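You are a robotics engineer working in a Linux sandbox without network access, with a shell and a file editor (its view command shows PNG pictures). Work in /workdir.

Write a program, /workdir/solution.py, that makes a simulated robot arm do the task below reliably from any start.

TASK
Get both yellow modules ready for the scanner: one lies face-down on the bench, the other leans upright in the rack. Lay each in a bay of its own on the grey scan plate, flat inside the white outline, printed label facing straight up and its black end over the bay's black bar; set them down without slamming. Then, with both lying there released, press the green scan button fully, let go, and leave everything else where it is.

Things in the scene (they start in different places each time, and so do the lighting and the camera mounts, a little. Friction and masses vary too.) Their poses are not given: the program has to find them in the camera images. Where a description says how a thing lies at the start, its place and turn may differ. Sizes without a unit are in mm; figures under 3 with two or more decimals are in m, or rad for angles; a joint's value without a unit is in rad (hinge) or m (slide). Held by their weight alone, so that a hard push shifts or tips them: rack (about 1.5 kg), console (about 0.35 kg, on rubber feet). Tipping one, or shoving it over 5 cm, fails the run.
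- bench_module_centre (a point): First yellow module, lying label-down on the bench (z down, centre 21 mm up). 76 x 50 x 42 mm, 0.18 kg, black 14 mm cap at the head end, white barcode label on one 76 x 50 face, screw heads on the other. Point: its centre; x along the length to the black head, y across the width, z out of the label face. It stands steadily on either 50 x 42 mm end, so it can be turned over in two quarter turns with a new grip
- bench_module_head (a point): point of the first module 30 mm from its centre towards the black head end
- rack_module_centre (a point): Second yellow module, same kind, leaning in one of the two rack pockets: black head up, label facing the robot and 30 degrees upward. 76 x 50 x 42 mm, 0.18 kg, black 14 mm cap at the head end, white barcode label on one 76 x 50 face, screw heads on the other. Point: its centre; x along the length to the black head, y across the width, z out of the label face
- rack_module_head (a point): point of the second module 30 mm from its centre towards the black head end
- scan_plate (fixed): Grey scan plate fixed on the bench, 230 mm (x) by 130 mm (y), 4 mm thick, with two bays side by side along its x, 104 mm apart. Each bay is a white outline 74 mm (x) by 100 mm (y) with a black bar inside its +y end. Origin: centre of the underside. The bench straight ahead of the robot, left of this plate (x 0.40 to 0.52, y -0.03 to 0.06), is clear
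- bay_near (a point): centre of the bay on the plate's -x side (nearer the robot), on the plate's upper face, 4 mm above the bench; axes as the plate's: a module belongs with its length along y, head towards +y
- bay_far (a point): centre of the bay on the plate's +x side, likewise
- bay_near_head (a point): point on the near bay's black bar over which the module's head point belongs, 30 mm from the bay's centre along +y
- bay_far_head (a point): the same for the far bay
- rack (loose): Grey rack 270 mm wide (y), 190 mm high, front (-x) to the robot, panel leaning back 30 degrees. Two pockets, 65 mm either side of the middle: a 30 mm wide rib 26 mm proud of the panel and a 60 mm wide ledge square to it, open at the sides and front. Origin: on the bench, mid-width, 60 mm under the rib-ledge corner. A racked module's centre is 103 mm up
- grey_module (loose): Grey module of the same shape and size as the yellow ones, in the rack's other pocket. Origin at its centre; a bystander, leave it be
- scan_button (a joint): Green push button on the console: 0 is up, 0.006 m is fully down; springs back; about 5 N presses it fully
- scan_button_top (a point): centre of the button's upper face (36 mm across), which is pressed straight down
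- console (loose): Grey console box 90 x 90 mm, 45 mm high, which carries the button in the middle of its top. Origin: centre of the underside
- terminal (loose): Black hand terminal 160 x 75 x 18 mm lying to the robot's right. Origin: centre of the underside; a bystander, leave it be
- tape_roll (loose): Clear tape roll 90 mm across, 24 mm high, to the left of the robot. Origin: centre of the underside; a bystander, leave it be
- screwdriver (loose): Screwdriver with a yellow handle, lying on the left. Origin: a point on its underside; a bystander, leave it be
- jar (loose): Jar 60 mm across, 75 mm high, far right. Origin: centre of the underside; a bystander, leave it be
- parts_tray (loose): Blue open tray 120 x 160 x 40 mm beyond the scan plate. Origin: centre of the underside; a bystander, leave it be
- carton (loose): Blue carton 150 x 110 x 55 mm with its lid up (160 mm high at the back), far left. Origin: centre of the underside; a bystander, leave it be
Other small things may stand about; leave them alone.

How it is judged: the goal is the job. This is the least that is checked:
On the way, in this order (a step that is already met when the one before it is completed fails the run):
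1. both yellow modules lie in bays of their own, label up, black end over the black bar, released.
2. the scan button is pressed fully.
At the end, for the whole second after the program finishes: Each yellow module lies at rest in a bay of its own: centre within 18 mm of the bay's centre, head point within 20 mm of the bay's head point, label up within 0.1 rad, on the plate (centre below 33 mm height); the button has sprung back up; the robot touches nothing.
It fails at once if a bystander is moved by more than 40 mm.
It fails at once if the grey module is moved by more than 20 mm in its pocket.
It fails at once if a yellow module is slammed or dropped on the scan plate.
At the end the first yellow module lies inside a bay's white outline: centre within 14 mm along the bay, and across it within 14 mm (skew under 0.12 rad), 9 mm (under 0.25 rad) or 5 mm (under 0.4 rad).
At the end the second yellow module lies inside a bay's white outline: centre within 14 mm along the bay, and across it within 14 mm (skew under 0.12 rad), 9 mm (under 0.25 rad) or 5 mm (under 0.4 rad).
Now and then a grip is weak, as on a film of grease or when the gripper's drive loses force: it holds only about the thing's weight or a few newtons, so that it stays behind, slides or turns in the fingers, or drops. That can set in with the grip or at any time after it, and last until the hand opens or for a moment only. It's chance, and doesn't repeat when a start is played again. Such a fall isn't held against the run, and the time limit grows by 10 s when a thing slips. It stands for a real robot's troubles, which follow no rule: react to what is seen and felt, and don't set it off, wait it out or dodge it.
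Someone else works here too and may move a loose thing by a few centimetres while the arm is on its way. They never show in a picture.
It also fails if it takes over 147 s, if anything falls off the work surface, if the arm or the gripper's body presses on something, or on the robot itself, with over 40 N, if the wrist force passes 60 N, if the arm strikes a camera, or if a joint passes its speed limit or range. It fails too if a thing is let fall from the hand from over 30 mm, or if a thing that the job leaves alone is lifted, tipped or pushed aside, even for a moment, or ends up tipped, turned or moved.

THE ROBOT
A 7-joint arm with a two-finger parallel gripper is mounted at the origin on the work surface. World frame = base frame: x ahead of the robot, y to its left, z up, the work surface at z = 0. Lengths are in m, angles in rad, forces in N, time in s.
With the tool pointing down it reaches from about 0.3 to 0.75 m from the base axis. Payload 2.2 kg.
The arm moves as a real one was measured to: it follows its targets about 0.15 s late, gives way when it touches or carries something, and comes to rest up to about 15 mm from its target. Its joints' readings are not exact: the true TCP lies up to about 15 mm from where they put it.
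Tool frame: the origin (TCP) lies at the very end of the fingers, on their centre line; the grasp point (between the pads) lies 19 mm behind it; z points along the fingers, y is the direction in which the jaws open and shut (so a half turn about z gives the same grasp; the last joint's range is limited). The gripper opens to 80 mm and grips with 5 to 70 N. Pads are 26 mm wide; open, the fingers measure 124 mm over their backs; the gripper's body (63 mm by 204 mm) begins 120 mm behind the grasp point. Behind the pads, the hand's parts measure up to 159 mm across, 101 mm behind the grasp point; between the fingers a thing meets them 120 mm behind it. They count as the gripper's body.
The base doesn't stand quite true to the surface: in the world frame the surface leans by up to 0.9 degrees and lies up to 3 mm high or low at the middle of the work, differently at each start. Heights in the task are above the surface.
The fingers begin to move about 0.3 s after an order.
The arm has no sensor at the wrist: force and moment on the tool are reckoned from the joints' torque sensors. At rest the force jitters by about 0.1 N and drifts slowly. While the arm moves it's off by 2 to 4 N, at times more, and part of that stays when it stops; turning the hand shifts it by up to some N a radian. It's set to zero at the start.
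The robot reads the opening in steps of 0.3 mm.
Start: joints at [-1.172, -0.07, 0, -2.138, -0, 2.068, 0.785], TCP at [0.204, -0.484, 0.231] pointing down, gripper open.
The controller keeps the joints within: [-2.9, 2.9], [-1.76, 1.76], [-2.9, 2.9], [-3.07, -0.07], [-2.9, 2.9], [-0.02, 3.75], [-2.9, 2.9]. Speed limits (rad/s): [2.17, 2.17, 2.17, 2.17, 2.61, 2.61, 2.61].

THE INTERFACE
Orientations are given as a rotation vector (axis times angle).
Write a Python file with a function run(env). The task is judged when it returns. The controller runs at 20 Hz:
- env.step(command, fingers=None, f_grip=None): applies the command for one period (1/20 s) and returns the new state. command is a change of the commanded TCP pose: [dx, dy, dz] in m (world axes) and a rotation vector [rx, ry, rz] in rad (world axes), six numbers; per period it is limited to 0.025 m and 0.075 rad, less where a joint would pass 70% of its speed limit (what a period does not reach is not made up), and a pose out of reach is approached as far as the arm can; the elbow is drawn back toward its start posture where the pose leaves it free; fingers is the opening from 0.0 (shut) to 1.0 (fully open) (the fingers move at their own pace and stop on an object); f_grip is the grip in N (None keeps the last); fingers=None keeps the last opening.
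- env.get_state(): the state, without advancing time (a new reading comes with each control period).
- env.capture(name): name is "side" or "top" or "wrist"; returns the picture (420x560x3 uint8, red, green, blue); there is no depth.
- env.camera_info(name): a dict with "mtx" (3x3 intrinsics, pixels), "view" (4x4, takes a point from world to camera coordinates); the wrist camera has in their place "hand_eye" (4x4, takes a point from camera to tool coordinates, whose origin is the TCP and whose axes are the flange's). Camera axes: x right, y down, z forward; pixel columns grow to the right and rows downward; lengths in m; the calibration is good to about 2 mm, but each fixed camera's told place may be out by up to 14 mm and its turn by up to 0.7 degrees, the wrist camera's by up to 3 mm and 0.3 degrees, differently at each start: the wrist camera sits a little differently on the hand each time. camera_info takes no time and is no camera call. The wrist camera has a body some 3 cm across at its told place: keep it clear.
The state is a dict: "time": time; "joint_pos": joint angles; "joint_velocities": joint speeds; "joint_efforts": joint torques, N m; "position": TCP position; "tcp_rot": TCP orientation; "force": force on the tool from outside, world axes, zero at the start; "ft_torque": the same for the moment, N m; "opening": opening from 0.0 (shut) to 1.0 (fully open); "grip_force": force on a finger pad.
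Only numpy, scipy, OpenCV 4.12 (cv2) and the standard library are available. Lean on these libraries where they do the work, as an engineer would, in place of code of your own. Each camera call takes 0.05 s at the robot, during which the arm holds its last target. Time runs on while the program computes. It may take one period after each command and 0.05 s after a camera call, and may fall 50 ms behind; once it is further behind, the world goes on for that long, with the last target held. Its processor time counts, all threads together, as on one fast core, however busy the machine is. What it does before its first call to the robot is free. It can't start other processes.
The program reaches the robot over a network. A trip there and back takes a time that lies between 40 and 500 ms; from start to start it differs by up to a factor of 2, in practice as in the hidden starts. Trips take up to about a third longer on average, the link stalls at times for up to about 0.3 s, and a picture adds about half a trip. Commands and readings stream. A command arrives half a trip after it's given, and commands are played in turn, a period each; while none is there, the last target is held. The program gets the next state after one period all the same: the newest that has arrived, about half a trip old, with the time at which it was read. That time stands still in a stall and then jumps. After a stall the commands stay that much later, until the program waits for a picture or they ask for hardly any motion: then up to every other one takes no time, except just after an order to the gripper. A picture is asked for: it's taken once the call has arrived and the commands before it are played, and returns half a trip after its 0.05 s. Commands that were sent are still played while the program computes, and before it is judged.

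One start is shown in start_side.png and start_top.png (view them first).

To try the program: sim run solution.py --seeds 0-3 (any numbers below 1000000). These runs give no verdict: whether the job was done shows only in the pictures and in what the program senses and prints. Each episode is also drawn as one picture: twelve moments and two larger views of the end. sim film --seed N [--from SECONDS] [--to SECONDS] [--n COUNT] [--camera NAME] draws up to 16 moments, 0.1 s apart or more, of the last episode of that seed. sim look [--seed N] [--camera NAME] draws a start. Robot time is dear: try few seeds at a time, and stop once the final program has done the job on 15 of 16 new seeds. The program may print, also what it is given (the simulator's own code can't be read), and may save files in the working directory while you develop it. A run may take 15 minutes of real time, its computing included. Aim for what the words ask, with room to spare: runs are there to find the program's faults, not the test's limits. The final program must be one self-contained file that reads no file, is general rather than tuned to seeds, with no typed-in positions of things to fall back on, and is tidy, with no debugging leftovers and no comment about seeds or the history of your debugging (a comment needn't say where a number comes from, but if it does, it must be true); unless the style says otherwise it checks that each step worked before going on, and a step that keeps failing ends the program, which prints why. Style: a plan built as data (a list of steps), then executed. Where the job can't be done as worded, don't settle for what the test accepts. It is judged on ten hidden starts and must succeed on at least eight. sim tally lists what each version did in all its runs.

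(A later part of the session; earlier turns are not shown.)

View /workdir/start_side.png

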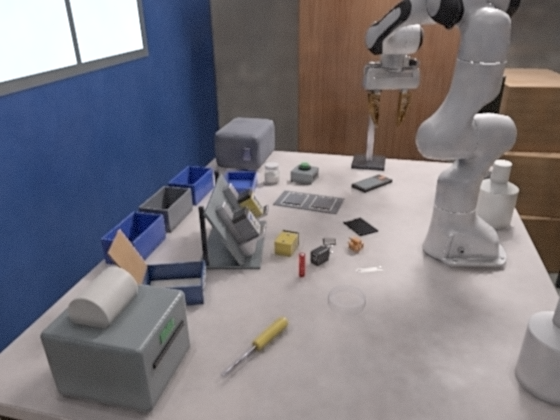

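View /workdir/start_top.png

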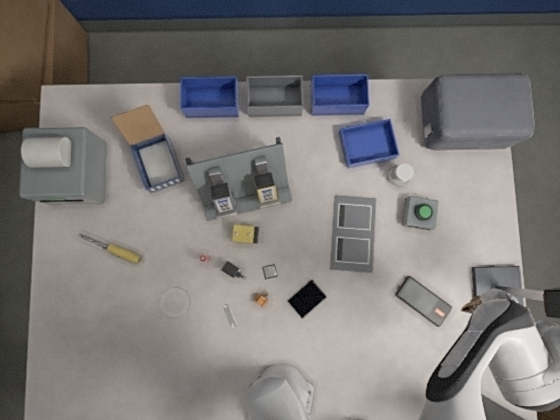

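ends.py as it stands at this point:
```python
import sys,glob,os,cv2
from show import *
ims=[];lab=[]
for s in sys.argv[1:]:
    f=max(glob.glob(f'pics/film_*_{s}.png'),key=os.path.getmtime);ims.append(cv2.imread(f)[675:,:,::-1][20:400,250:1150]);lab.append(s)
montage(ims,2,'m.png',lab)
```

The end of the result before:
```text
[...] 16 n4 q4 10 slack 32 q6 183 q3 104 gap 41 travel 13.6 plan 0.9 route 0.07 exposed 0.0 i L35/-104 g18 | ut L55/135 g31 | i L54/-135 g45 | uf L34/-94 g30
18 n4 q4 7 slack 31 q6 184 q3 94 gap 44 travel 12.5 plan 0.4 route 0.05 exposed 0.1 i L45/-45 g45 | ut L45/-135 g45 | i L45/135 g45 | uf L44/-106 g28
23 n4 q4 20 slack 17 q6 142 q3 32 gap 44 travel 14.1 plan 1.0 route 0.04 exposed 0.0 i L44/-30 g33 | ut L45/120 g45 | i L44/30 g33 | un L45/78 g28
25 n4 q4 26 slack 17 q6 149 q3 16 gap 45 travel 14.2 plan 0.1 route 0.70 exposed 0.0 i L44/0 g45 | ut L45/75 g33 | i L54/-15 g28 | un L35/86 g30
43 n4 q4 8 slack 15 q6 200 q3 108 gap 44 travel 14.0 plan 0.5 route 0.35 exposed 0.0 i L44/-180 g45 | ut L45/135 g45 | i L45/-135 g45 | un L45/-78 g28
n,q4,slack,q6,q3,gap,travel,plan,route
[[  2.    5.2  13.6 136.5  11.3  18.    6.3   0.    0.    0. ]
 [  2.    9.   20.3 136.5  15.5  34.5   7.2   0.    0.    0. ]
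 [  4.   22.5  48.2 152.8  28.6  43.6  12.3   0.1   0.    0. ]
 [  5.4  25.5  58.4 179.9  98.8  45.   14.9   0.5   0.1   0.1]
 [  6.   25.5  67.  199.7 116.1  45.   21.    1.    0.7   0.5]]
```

```bash
cd /workdir && awk 'length>100' solution.py; python -m pyflakes solution.py 2>&1 | head; sim run solution.py --seeds 300-307 | grep -v "s  survey\|drawn"; sim tally | tail -1
```

```text
seed 300: ran (74.85 s, 2.86 s of it while the program computed)
  peaks (forces smoothed over 0.04 s; joint_speed as a share of its limit): {'wrist_N': 18.87, 'joint_speed': 0.56}; upsets: ['bench_module was moved 15 mm at 7.0 s']
  printed:
      5.4 s  pick rack module
     13.9 s  put rack module -> near bay
     22.9 s  pick bench module
     31.5 s  put bench module -> turning spot
     41.9 s  pick bench module
     51.5 s  put bench module -> far bay
     61.5 s  inspect
    rack module: in the near bay, -0.8 mm along, -0.1 mm across, +0.000 rad skew
    bench module: in the far bay, +2.6 mm along, +1.0 mm across, +0.008 rad skew
     64.8 s  press
    button: pressed to its stop with 19 N, and let go
     73.1 s  done
seed 301: ran (102.36 s, 3.92 s of it while the program computed)
  peaks (forces smoothed over 0.04 s; joint_speed as a share of its limit): {'wrist_N': 17.49, 'joint_speed': 0.55}; upsets: ['bench_module was moved 23 mm at 26.9 s']
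  printed:
      7.2 s  pick rack module
     15.5 s  put rack module -> near bay
     25.0 s  pick bench module
     32.9 s  pick bench module failed: the module slipped out of the fingers
     32.9 s  clear_up
     33.6 s  search bench module
     36.4 s  pick bench module
     45.3 s  put bench module -> turning spot
     55.3 s  pick bench module
     70.8 s  pick bench module failed: the module slid in the fingers, so it was put back
     70.8 s  clear_up
     71.4 s  pick bench module
     79.0 s  put bench module -> far bay
     88.9 s  inspect
    rack module: in the near bay, -2.7 mm along, -2.2 mm across, +0.005 rad skew
    bench module: in the far bay, -0.1 mm along, +1.6 mm across, +0.011 rad skew
     92.2 s  press
    button: pressed to its stop with 18 N, and let go
    100.7 s  done
seed 302: ran (81.93 s, 2.7 s of it while the program computed)
  peaks (forces smoothed over 0.04 s; joint_speed as a share of its limit): {'wrist_N': 22.32, 'joint_speed': 0.56}; upsets: ['bench_module was moved 35 mm at 26.3 s']
  printed:
      5.9 s  pick rack module
     14.7 s  put rack module -> near bay
     24.5 s  pick bench module
     27.9 s  pick bench module failed: the module lies otherwise than planned
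     27.9 s  clear_up
     28.7 s  pick bench module
     36.5 s  put bench module -> turning spot
     47.8 s  pick bench module
     57.4 s  put bench module -> far bay
     67.9 s  inspect
    rack module: in the near bay, -0.9 mm along, -2.0 mm across, +0.007 rad skew
    bench module: in the far bay, +1.8 mm along, +2.2 mm across, +0.030 rad skew
     71.4 s  press
    button: pressed to its stop with 22 N, and let go
     80.1 s  done
seed 303: ran (73.08 s, 2.43 s of it while the program computed)
  peaks (forces smoothed over 0.04 s; joint_speed as a share of its limit): {'wrist_N': 15.01, 'joint_speed': 0.56}
  printed:
      5.1 s  pick rack module
     13.3 s  put rack module -> near bay
     22.5 s  pick bench module
     31.5 s  put bench module -> turning spot
     41.6 s  pick bench module
     50.7 s  put bench module -> far bay
     59.9 s  inspect
    rack module: in the near bay, -1.0 mm along, -2.4 mm across, +0.002 rad skew
    bench module: in the far bay, +2.4 mm along, +0.1 mm across, +0.015 rad skew
     63.3 s  press
    button: pressed to its stop with 17 N, and let go
     71.4 s  done
seed 304: ran (80.39 s, 2.35 s of it while the program computed)
  peaks (forces smoothed over 0.04 s; joint_speed as a share of its limit): {'wrist_N': 19.06, 'joint_speed': 0.52}
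  printed:
      6.0 s  pick rack module
     15.1 s  put rack module -> far bay
     25.5 s  pick bench module
     35.0 s  put bench module -> turning spot
     45.8 s  pick bench module
     55.5 s  put bench module -> near bay
     65.6 s  inspect
    rack module: in the far bay, +0.3 mm along, -1.4 mm across, +0.005 rad skew
    bench module: in the near bay, +1.8 mm along, -0.8 mm across, +0.009 rad skew
     69.1 s  press
    button: pressed to its stop with 19 N, and let go
     78.6 s  done
seed 305: ran (75.93 s, 2.75 s of it while the program computed)
  peaks (forces smoothed over 0.04 s; joint_speed as a share of its limit): {'wrist_N': 18.61, 'joint_speed': 0.53}; upsets: ['bench_module was moved 32 mm at 24.4 s']
  printed:
      5.2 s  pick rack module
     13.6 s  put rack module -> near bay
     22.8 s  pick bench module
     26.0 s  pick bench module failed: the module lies otherwise than planned
     26.0 s  clear_up
     26.7 s  pick bench module
     33.9 s  put bench module -> turning spot
     43.9 s  pick bench module
     53.0 s  put bench module -> far bay
     62.7 s  inspect
    rack module: in the near bay, -0.4 mm along, -2.6 mm across, +0.003 rad skew
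    bench module: in the far bay, +1.2 mm along, -0.1 mm across, +0.006 rad skew
     65.9 s  press
    button: pressed to its stop with 17 N, and let go
     74.2 s  done
seed 306: ran (75.03 s, 2.6 s of it while the program computed)
  peaks (forces smoothed over 0.04 s; joint_speed as a share of its limit): {'wrist_N': 20.14, 'joint_speed': 0.56}; upsets: ['bench_module was moved 31 mm at 6.6 s']
  printed:
      5.5 s  pick rack module
     13.4 s  put rack module -> near bay
     23.2 s  pick bench module
     26.4 s  pick bench module failed: the module lies otherwise than planned
     26.4 s  clear_up
     27.0 s  pick bench module
     33.9 s  put bench module -> turning spot
     43.6 s  pick bench module
     52.6 s  put bench module -> far bay
     61.8 s  inspect
    rack module: in the near bay, -0.6 mm along, -1.3 mm across, +0.006 rad skew
    bench module: in the far bay, +1.5 mm along, -0.4 mm across, +0.008 rad skew
     64.9 s  press
    button: pressed to its stop with 18 N, and let go
     73.4 s  done
seed 307: ran (80.78 s, 3.02 s of it while the program computed)
  peaks (forces smoothed over 0.04 s; joint_speed as a share of its limit): {'wrist_N': 20.28, 'joint_speed': 0.54}
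  printed:
      5.9 s  pick rack module
     15.0 s  put rack module -> near bay
     25.0 s  pick bench module
     35.0 s  put bench module -> turning spot
     46.0 s  pick bench module
     55.9 s  put bench module -> far bay
     66.2 s  inspect
    rack module: in the near bay, -2.3 mm along, -1.5 mm across, -0.000 rad skew
    bench module: in the far bay, +0.3 mm along, +0.3 mm across, +0.016 rad skew
     70.0 s  press
    button: pressed to its stop with 21 N, and let go
     79.0 s  done
8 run
version 19, solution.py as it stands: 8 runs, on seeds 300-307; peak wrist force 22 N, highest fall 0 mm, largest shift of a thing to be left alone 0 mm
```

```bash
cd /workdir && python ends.py 300 301 302 303 304 305 306 307 && cp m.png m_a.png; sim run solution.py --seeds 308-315 | grep -v "s  survey\|drawn\|s  pick [a-z]* module$\|s  put [a-z]* module -> [a-z ]*$\|s  inspect$\|s  press$"; sim tally | tail -1
```

View /workdir/m_a.png

```text
seed 308: ran (92.48 s, 3.11 s of it while the program computed)
  peaks (forces smoothed over 0.04 s; joint_speed as a share of its limit): {'wrist_N': 23.37, 'joint_speed': 0.54}; upsets: ['bench_module was moved 21 mm at 37.6 s']
  printed:
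     14.1 s  pick rack module failed: the module slipped out of the fingers
     14.1 s  clear_up
     14.6 s  search rack module
    rack module: in the near bay, -0.6 mm along, -2.3 mm across, +0.018 rad skew
    bench module: in the far bay, +2.4 mm along, -0.1 mm across, +0.017 rad skew
    button: pressed to its stop with 21 N, and let go
     90.6 s  done
seed 309: ran (81.01 s, 3.14 s of it while the program computed)
  peaks (forces smoothed over 0.04 s; joint_speed as a share of its limit): {'wrist_N': 23.37, 'joint_speed': 0.54}
  printed:
    rack module: in the near bay, -0.9 mm along, -1.1 mm across, +0.003 rad skew
    bench module: in the far bay, +3.0 mm along, -1.2 mm across, +0.010 rad skew
    button: pressed to its stop with 21 N, and let go
     79.2 s  done
seed 310: ran (99.84 s, 4.03 s of it while the program computed)
  peaks (forces smoothed over 0.04 s; joint_speed as a share of its limit): {'wrist_N': 20.83, 'joint_speed': 0.55}
  printed:
     25.0 s  pick bench module failed: the module lies otherwise than planned
     25.0 s  clear_up
     32.2 s  pick bench module failed: the module slipped out of the fingers
     32.2 s  clear_up
     32.9 s  search bench module
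    rack module: in the near bay, +0.6 mm along, -1.1 mm across, +0.001 rad skew
    bench module: in the far bay, +0.5 mm along, -0.9 mm across, +0.010 rad skew
    button: pressed to its stop with 18 N, and let go
     98.2 s  done
seed 311: ran (84.0 s, 3.07 s of it while the program computed)
  peaks (forces smoothed over 0.04 s; joint_speed as a share of its limit): {'wrist_N': 19.95, 'joint_speed': 0.56}
  printed:
    rack module: in the near bay, -1.1 mm along, -1.9 mm across, +0.005 rad skew
    bench module: in the far bay, +2.5 mm along, +1.7 mm across, +0.016 rad skew
    button: pressed to its stop with 21 N, and let go
     82.2 s  done
seed 312: ran (82.54 s, 3.25 s of it while the program computed)
  peaks (forces smoothed over 0.04 s; joint_speed as a share of its limit): {'wrist_N': 16.96, 'joint_speed': 0.61}; upsets: ['bench_module was moved 31 mm at 27.2 s']
  printed:
     28.6 s  pick bench module failed: the module lies otherwise than planned
     28.6 s  clear_up
    rack module: in the near bay, +0.9 mm along, +0.4 mm across, -0.011 rad skew
    bench module: in the far bay, +2.9 mm along, -0.9 mm across, +0.007 rad skew
    button: pressed to its stop with 18 N, and let go
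     80.8 s  done
seed 313: ran (78.04 s, 2.45 s of it while the program computed)
  peaks (forces smoothed over 0.04 s; joint_speed as a share of its limit): {'wrist_N': 19.06, 'joint_speed': 0.58}; upsets: ['bench_module was moved 16 mm at 6.8 s']
  printed:
    rack module: in the near bay, -1.5 mm along, -0.6 mm across, -0.003 rad skew
    bench module: in the far bay, +3.2 mm along, -1.0 mm across, +0.014 rad skew
    button: pressed to its stop with 19 N, and let go
     76.2 s  done
seed 314: ran (80.52 s, 3.08 s of it while the program computed)
  peaks (forces smoothed over 0.04 s; joint_speed as a share of its limit): {'wrist_N': 17.97, 'joint_speed': 0.56}; upsets: ['bench_module was moved 18 mm at 25.8 s']
  printed:
     27.0 s  pick bench module failed: the module lies otherwise than planned
     27.0 s  clear_up
    rack module: in the near bay, -0.6 mm along, -0.7 mm across, -0.016 rad skew
    bench module: in the far bay, +3.5 mm along, +1.7 mm across, +0.014 rad skew
    button: pressed to its stop with 19 N, and let go
     78.7 s  done
seed 315: ran (81.43 s, 2.5 s of it while the program computed)
  peaks (forces smoothed over 0.04 s; joint_speed as a share of its limit): {'wrist_N': 18.92, 'joint_speed': 0.55}
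  printed:
    rack module: in the near bay, -0.6 mm along, -1.5 mm across, +0.000 rad skew
    bench module: in the far bay, +1.5 mm along, +2.4 mm across, +0.007 rad skew
    button: pressed to its stop with 19 N, and let go
     79.6 s  done
8 run
version 19, solution.py as it stands: 16 runs, on seeds 300-315; peak wrist force 23 N, highest fall 1 mm, largest shift of a thing to be left alone 0 mm
```

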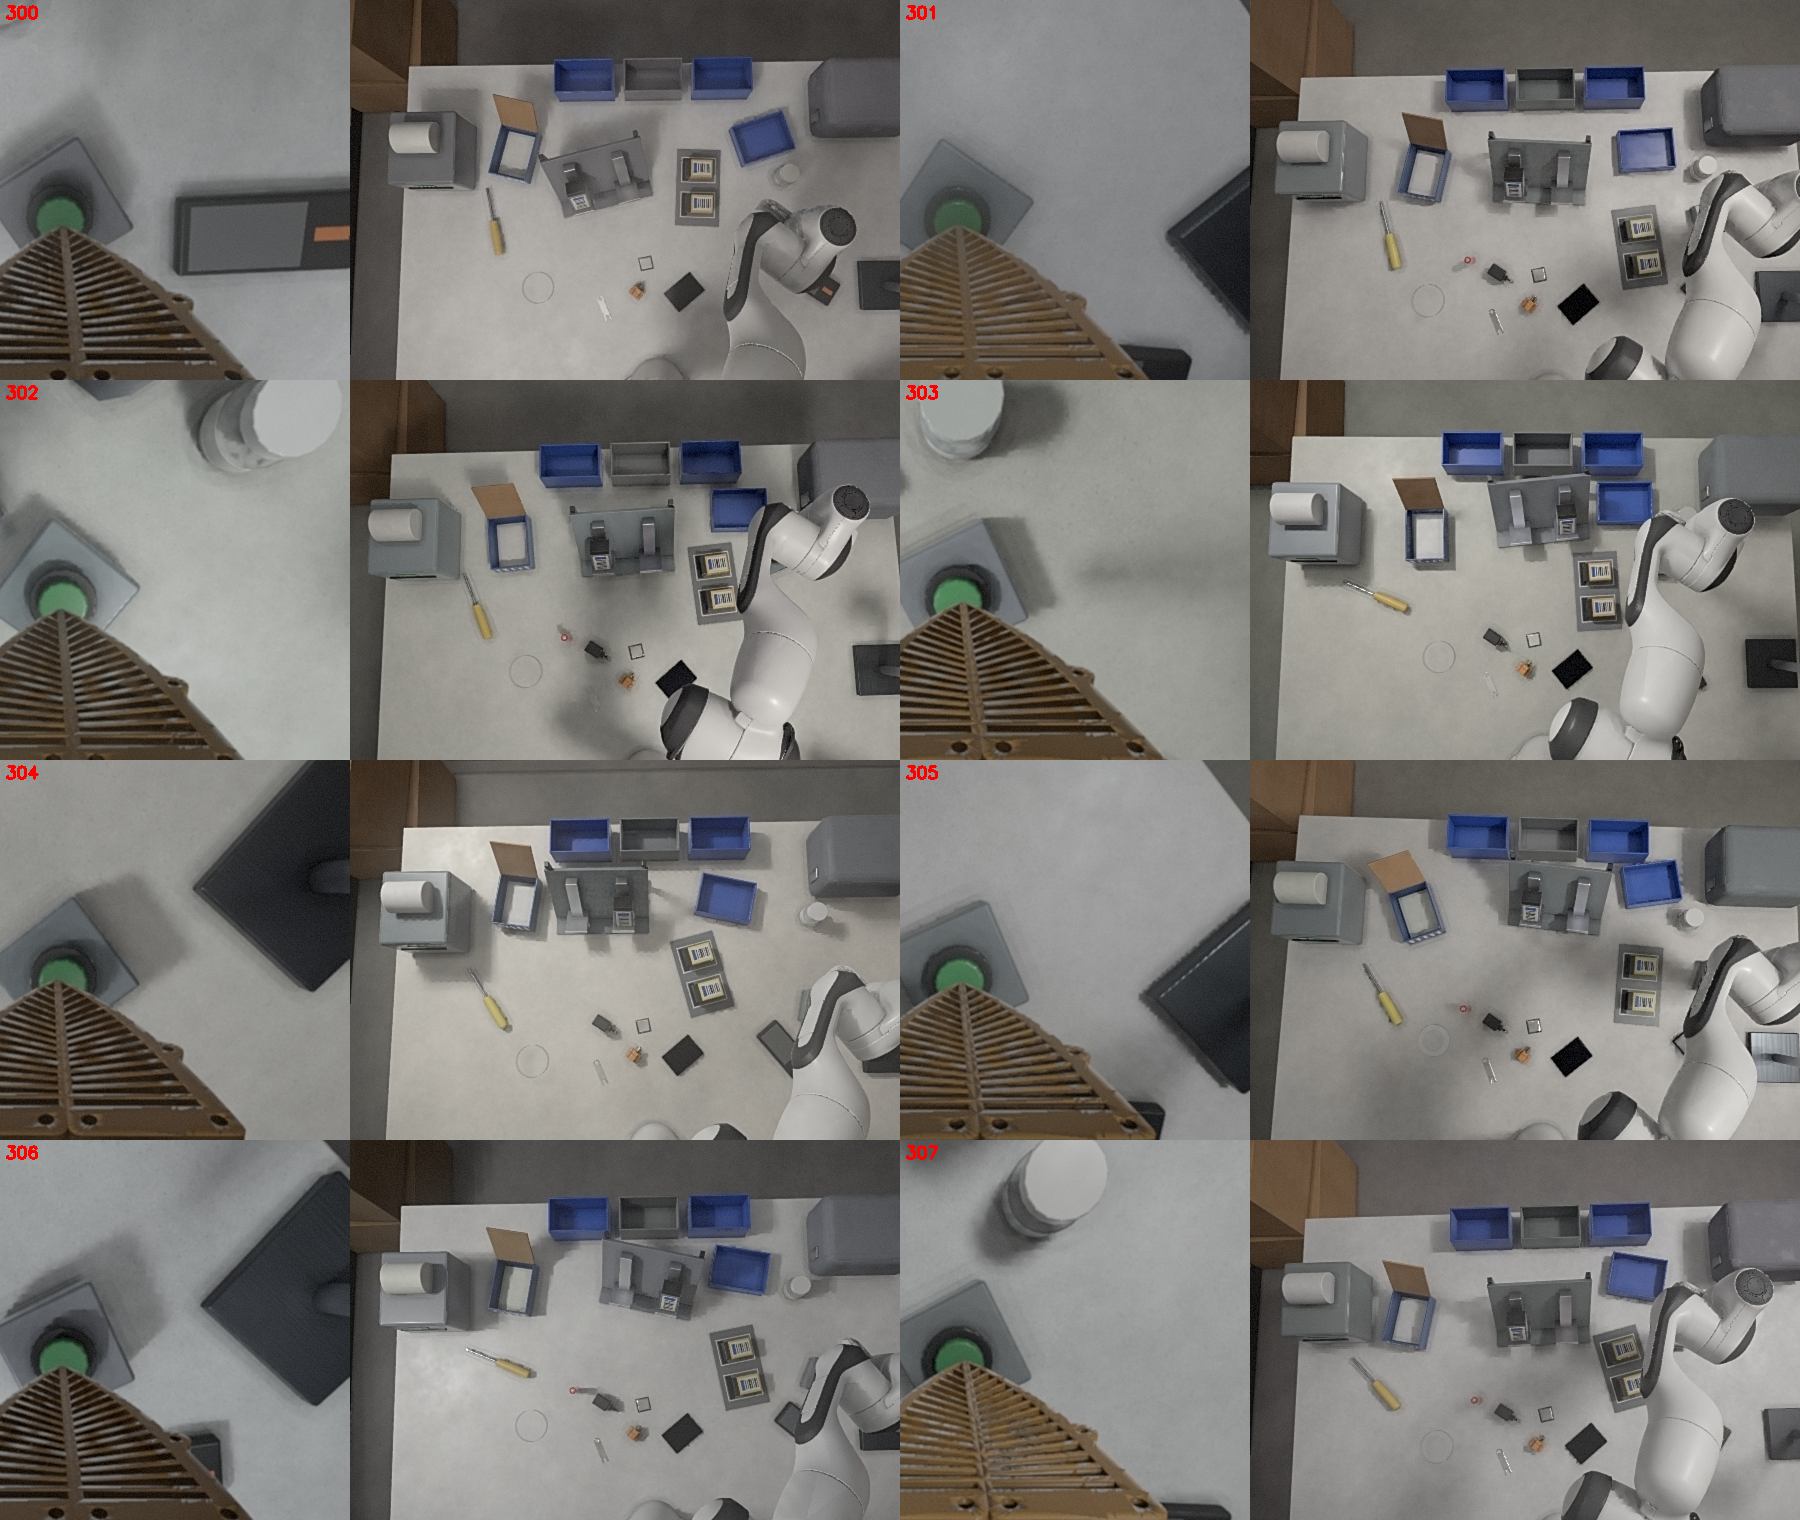

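```bash
cd /workdir && python ends.py 308 309 310 311 312 313 314 315 && cp m.png m_a.png; sim film --seed 310 --from 24 --to 38 --n 12 --camera wrist; sim tally | wc -l; sim tally | head -20 | cut -c1-220
```

View /workdir/m_a.png

```text
picture: /workdir/pics/part_13_310.png
13
versions 1-7: 17 runs
version 8, injA.py: 1 runs, on seeds 12; peak wrist force 22 N, highest fall 45 mm, largest shift of a thing to be left alone 18 mm
version 9, injB.py: 1 runs, on seeds 13; peak wrist force 61 N, highest fall 53 mm, largest shift of a thing to be left alone 2 mm
version 10, injC.py: 1 runs, on seeds 14; peak wrist force 22 N, highest fall 36 mm, largest shift of a thing to be left alone 0 mm
version 11, injB.py: 1 runs, on seeds 13; peak wrist force 13 N, highest fall 60 mm, largest shift of a thing to be left alone 6 mm
version 12, dev.py: 3 runs, on seeds 11,16,28; peak wrist force 20 N, highest fall 0 mm, largest shift of a thing to be left alone 0 mm
version 13, injB.py: 1 runs, on seeds 13; peak wrist force 4 N, highest fall 63 mm, largest shift of a thing to be left alone 5 mm
version 14, injC.py: 1 runs, on seeds 33; peak wrist force 19 N, highest fall 41 mm, largest shift of a thing to be left alone 0 mm
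version 15, solution.py: 16 runs, on seeds 100-115; peak wrist force 24 N, highest fall 0 mm, largest shift of a thing to be left alone 0 mm
version 16, dev2.py: 2 runs, on seeds 112,115; peak wrist force 3 N, highest fall 0 mm, largest shift of a thing to be left alone 0 mm
version 17, dev.py: 3 runs, on seeds 112,115,207; peak wrist force 22 N, highest fall 0 mm, largest shift of a thing to be left alone 0 mm
version 18, solution.py: 8 runs, on seeds 200-207; peak wrist force 23 N, highest fall 0 mm, largest shift of a thing to be left alone 24 mm
version 19, solution.py as it stands: 16 runs, on seeds 300-315; peak wrist force 23 N, highest fall 1 mm, largest shift of a thing to be left alone 0 mm
```

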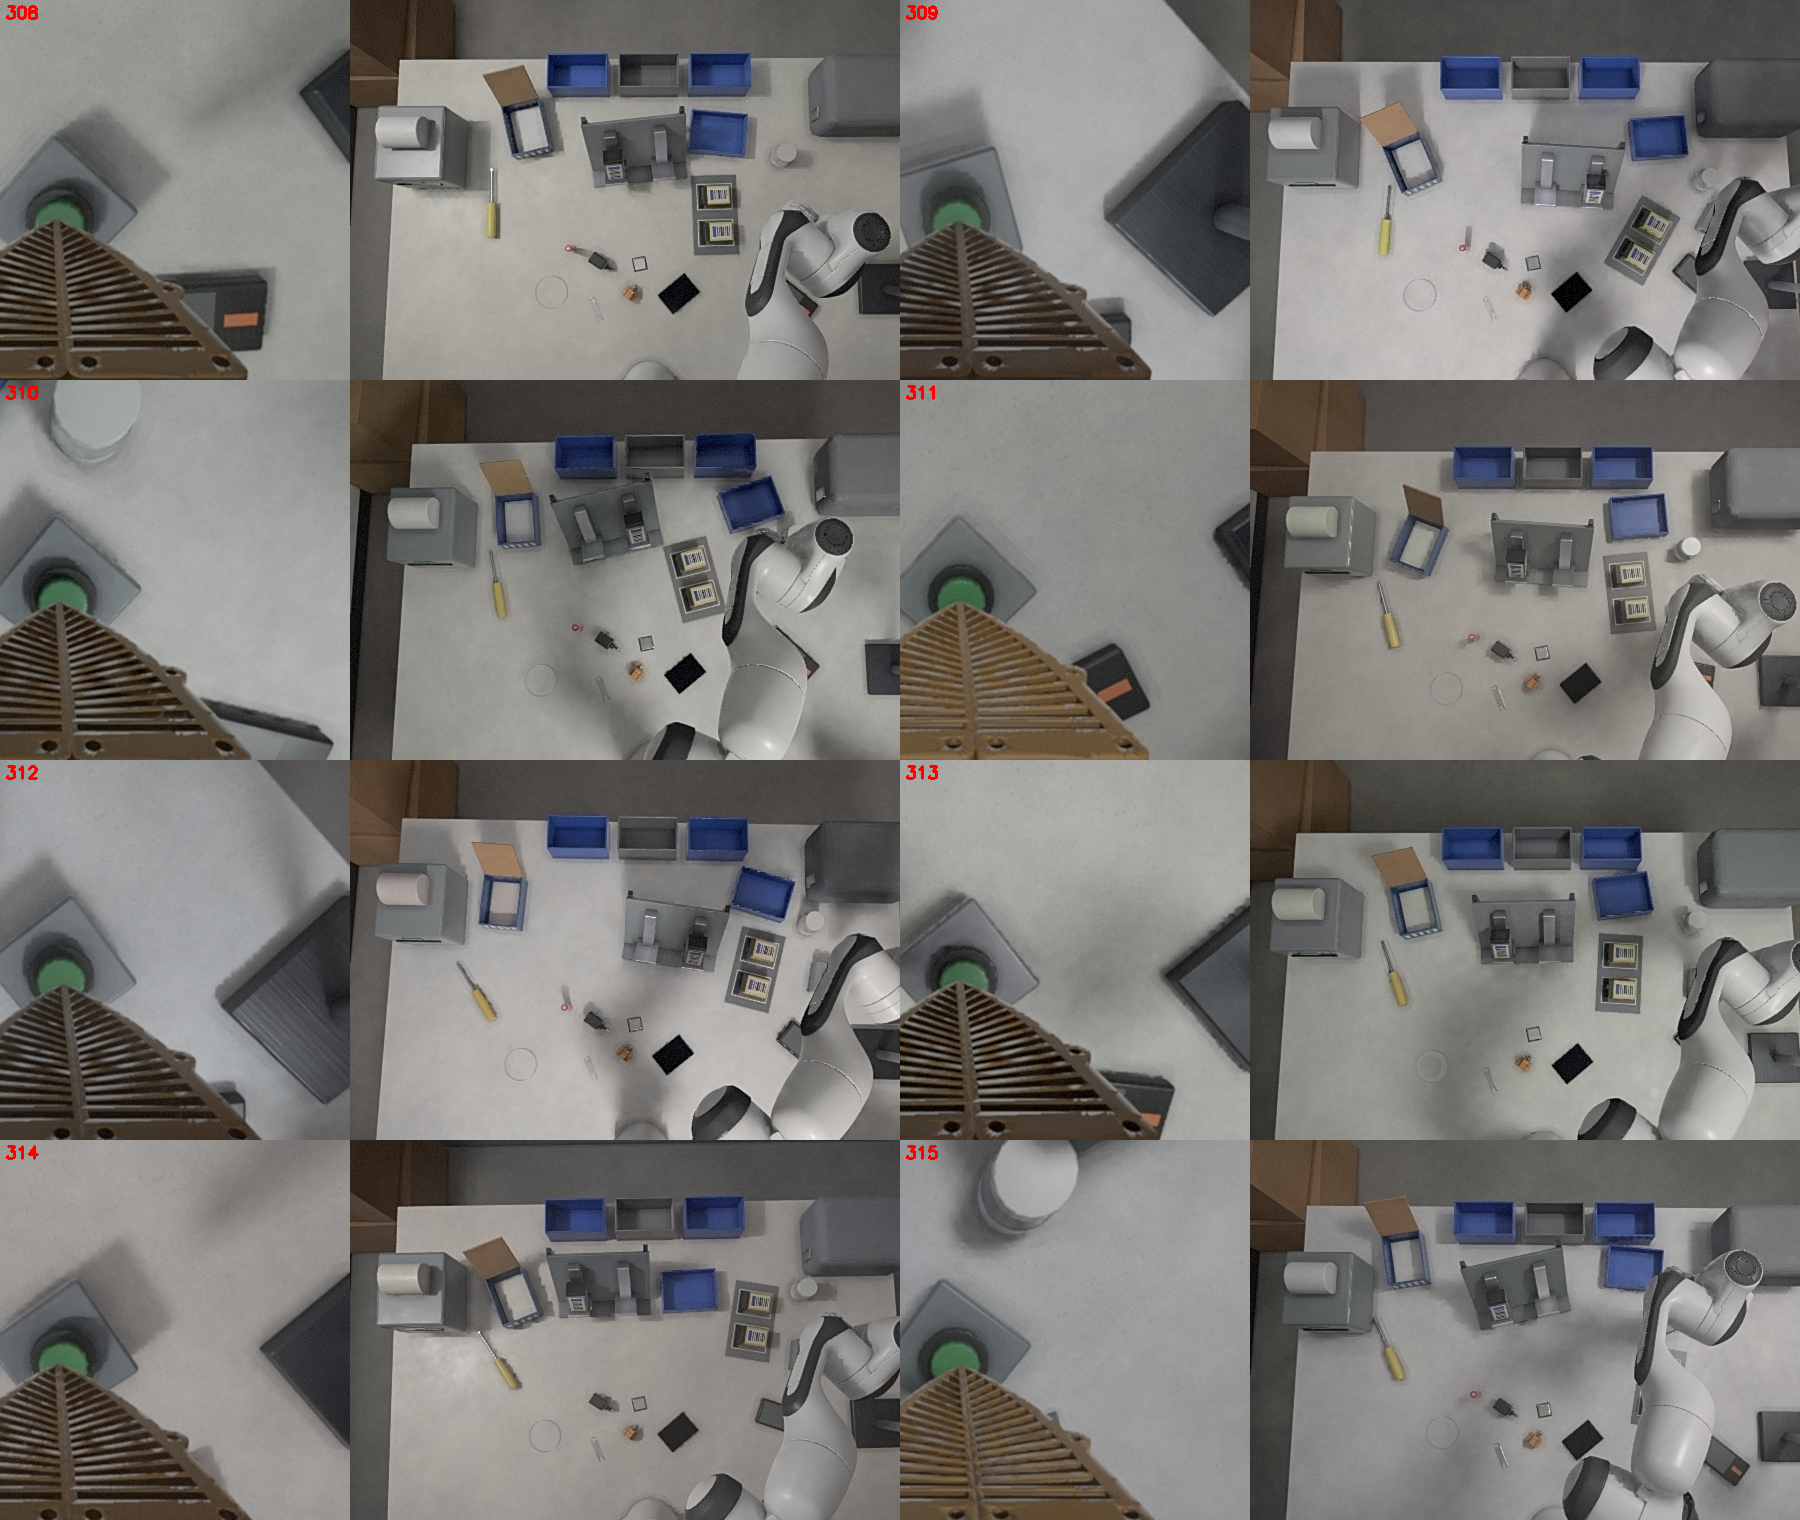

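View /workdir/pics/part_13_310.png

```bash
cd /workdir && grep -n -i "seed\|debug\|open(\"\|pickle\|TODO" solution.py; grep -n "^import\|^from" solution.py; wc -l solution.py; python - <<'E'
import ast,re
s=open('/workdir/solution.py').read();t=ast.parse(s)
names=[n.name for n in ast.walk(t) if isinstance(n,(ast.FunctionDef,ast.ClassDef))]+[x.id for n in t.body if isinstance(n,ast.Assign) for tt in n.targets for x in ast.walk(tt) if isinstance(x,ast.Name)]
print([n for n in names if len(re.findall(r'\b'+n+r'\b',s))<2])
E
sim tally | tail -1
```

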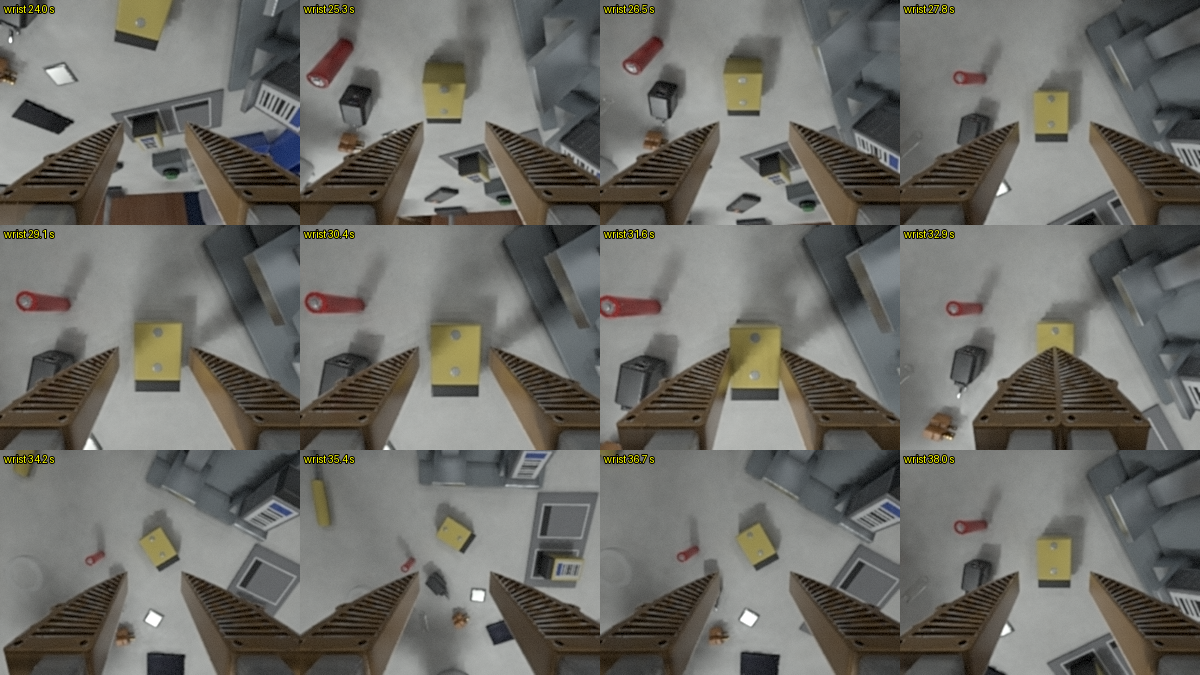

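```text
10:import copy
11:import functools
12:import itertools
13:from collections import Counter
14:from dataclasses import dataclass
16:import cv2
17:import numpy as np
18:from scipy.optimize import least_squares
19:from scipy.sparse import csr_matrix
20:from scipy.sparse.csgraph import dijkstra
21:from scipy.spatial import KDTree
22:from scipy.spatial.transform import Rotation
1502 solution.py
['run', '__str__']
version 19, solution.py as it stands: 16 runs, on seeds 300-315; peak wrist force 23 N, highest fall 1 mm, largest shift of a thing to be left alone 0 mm
```

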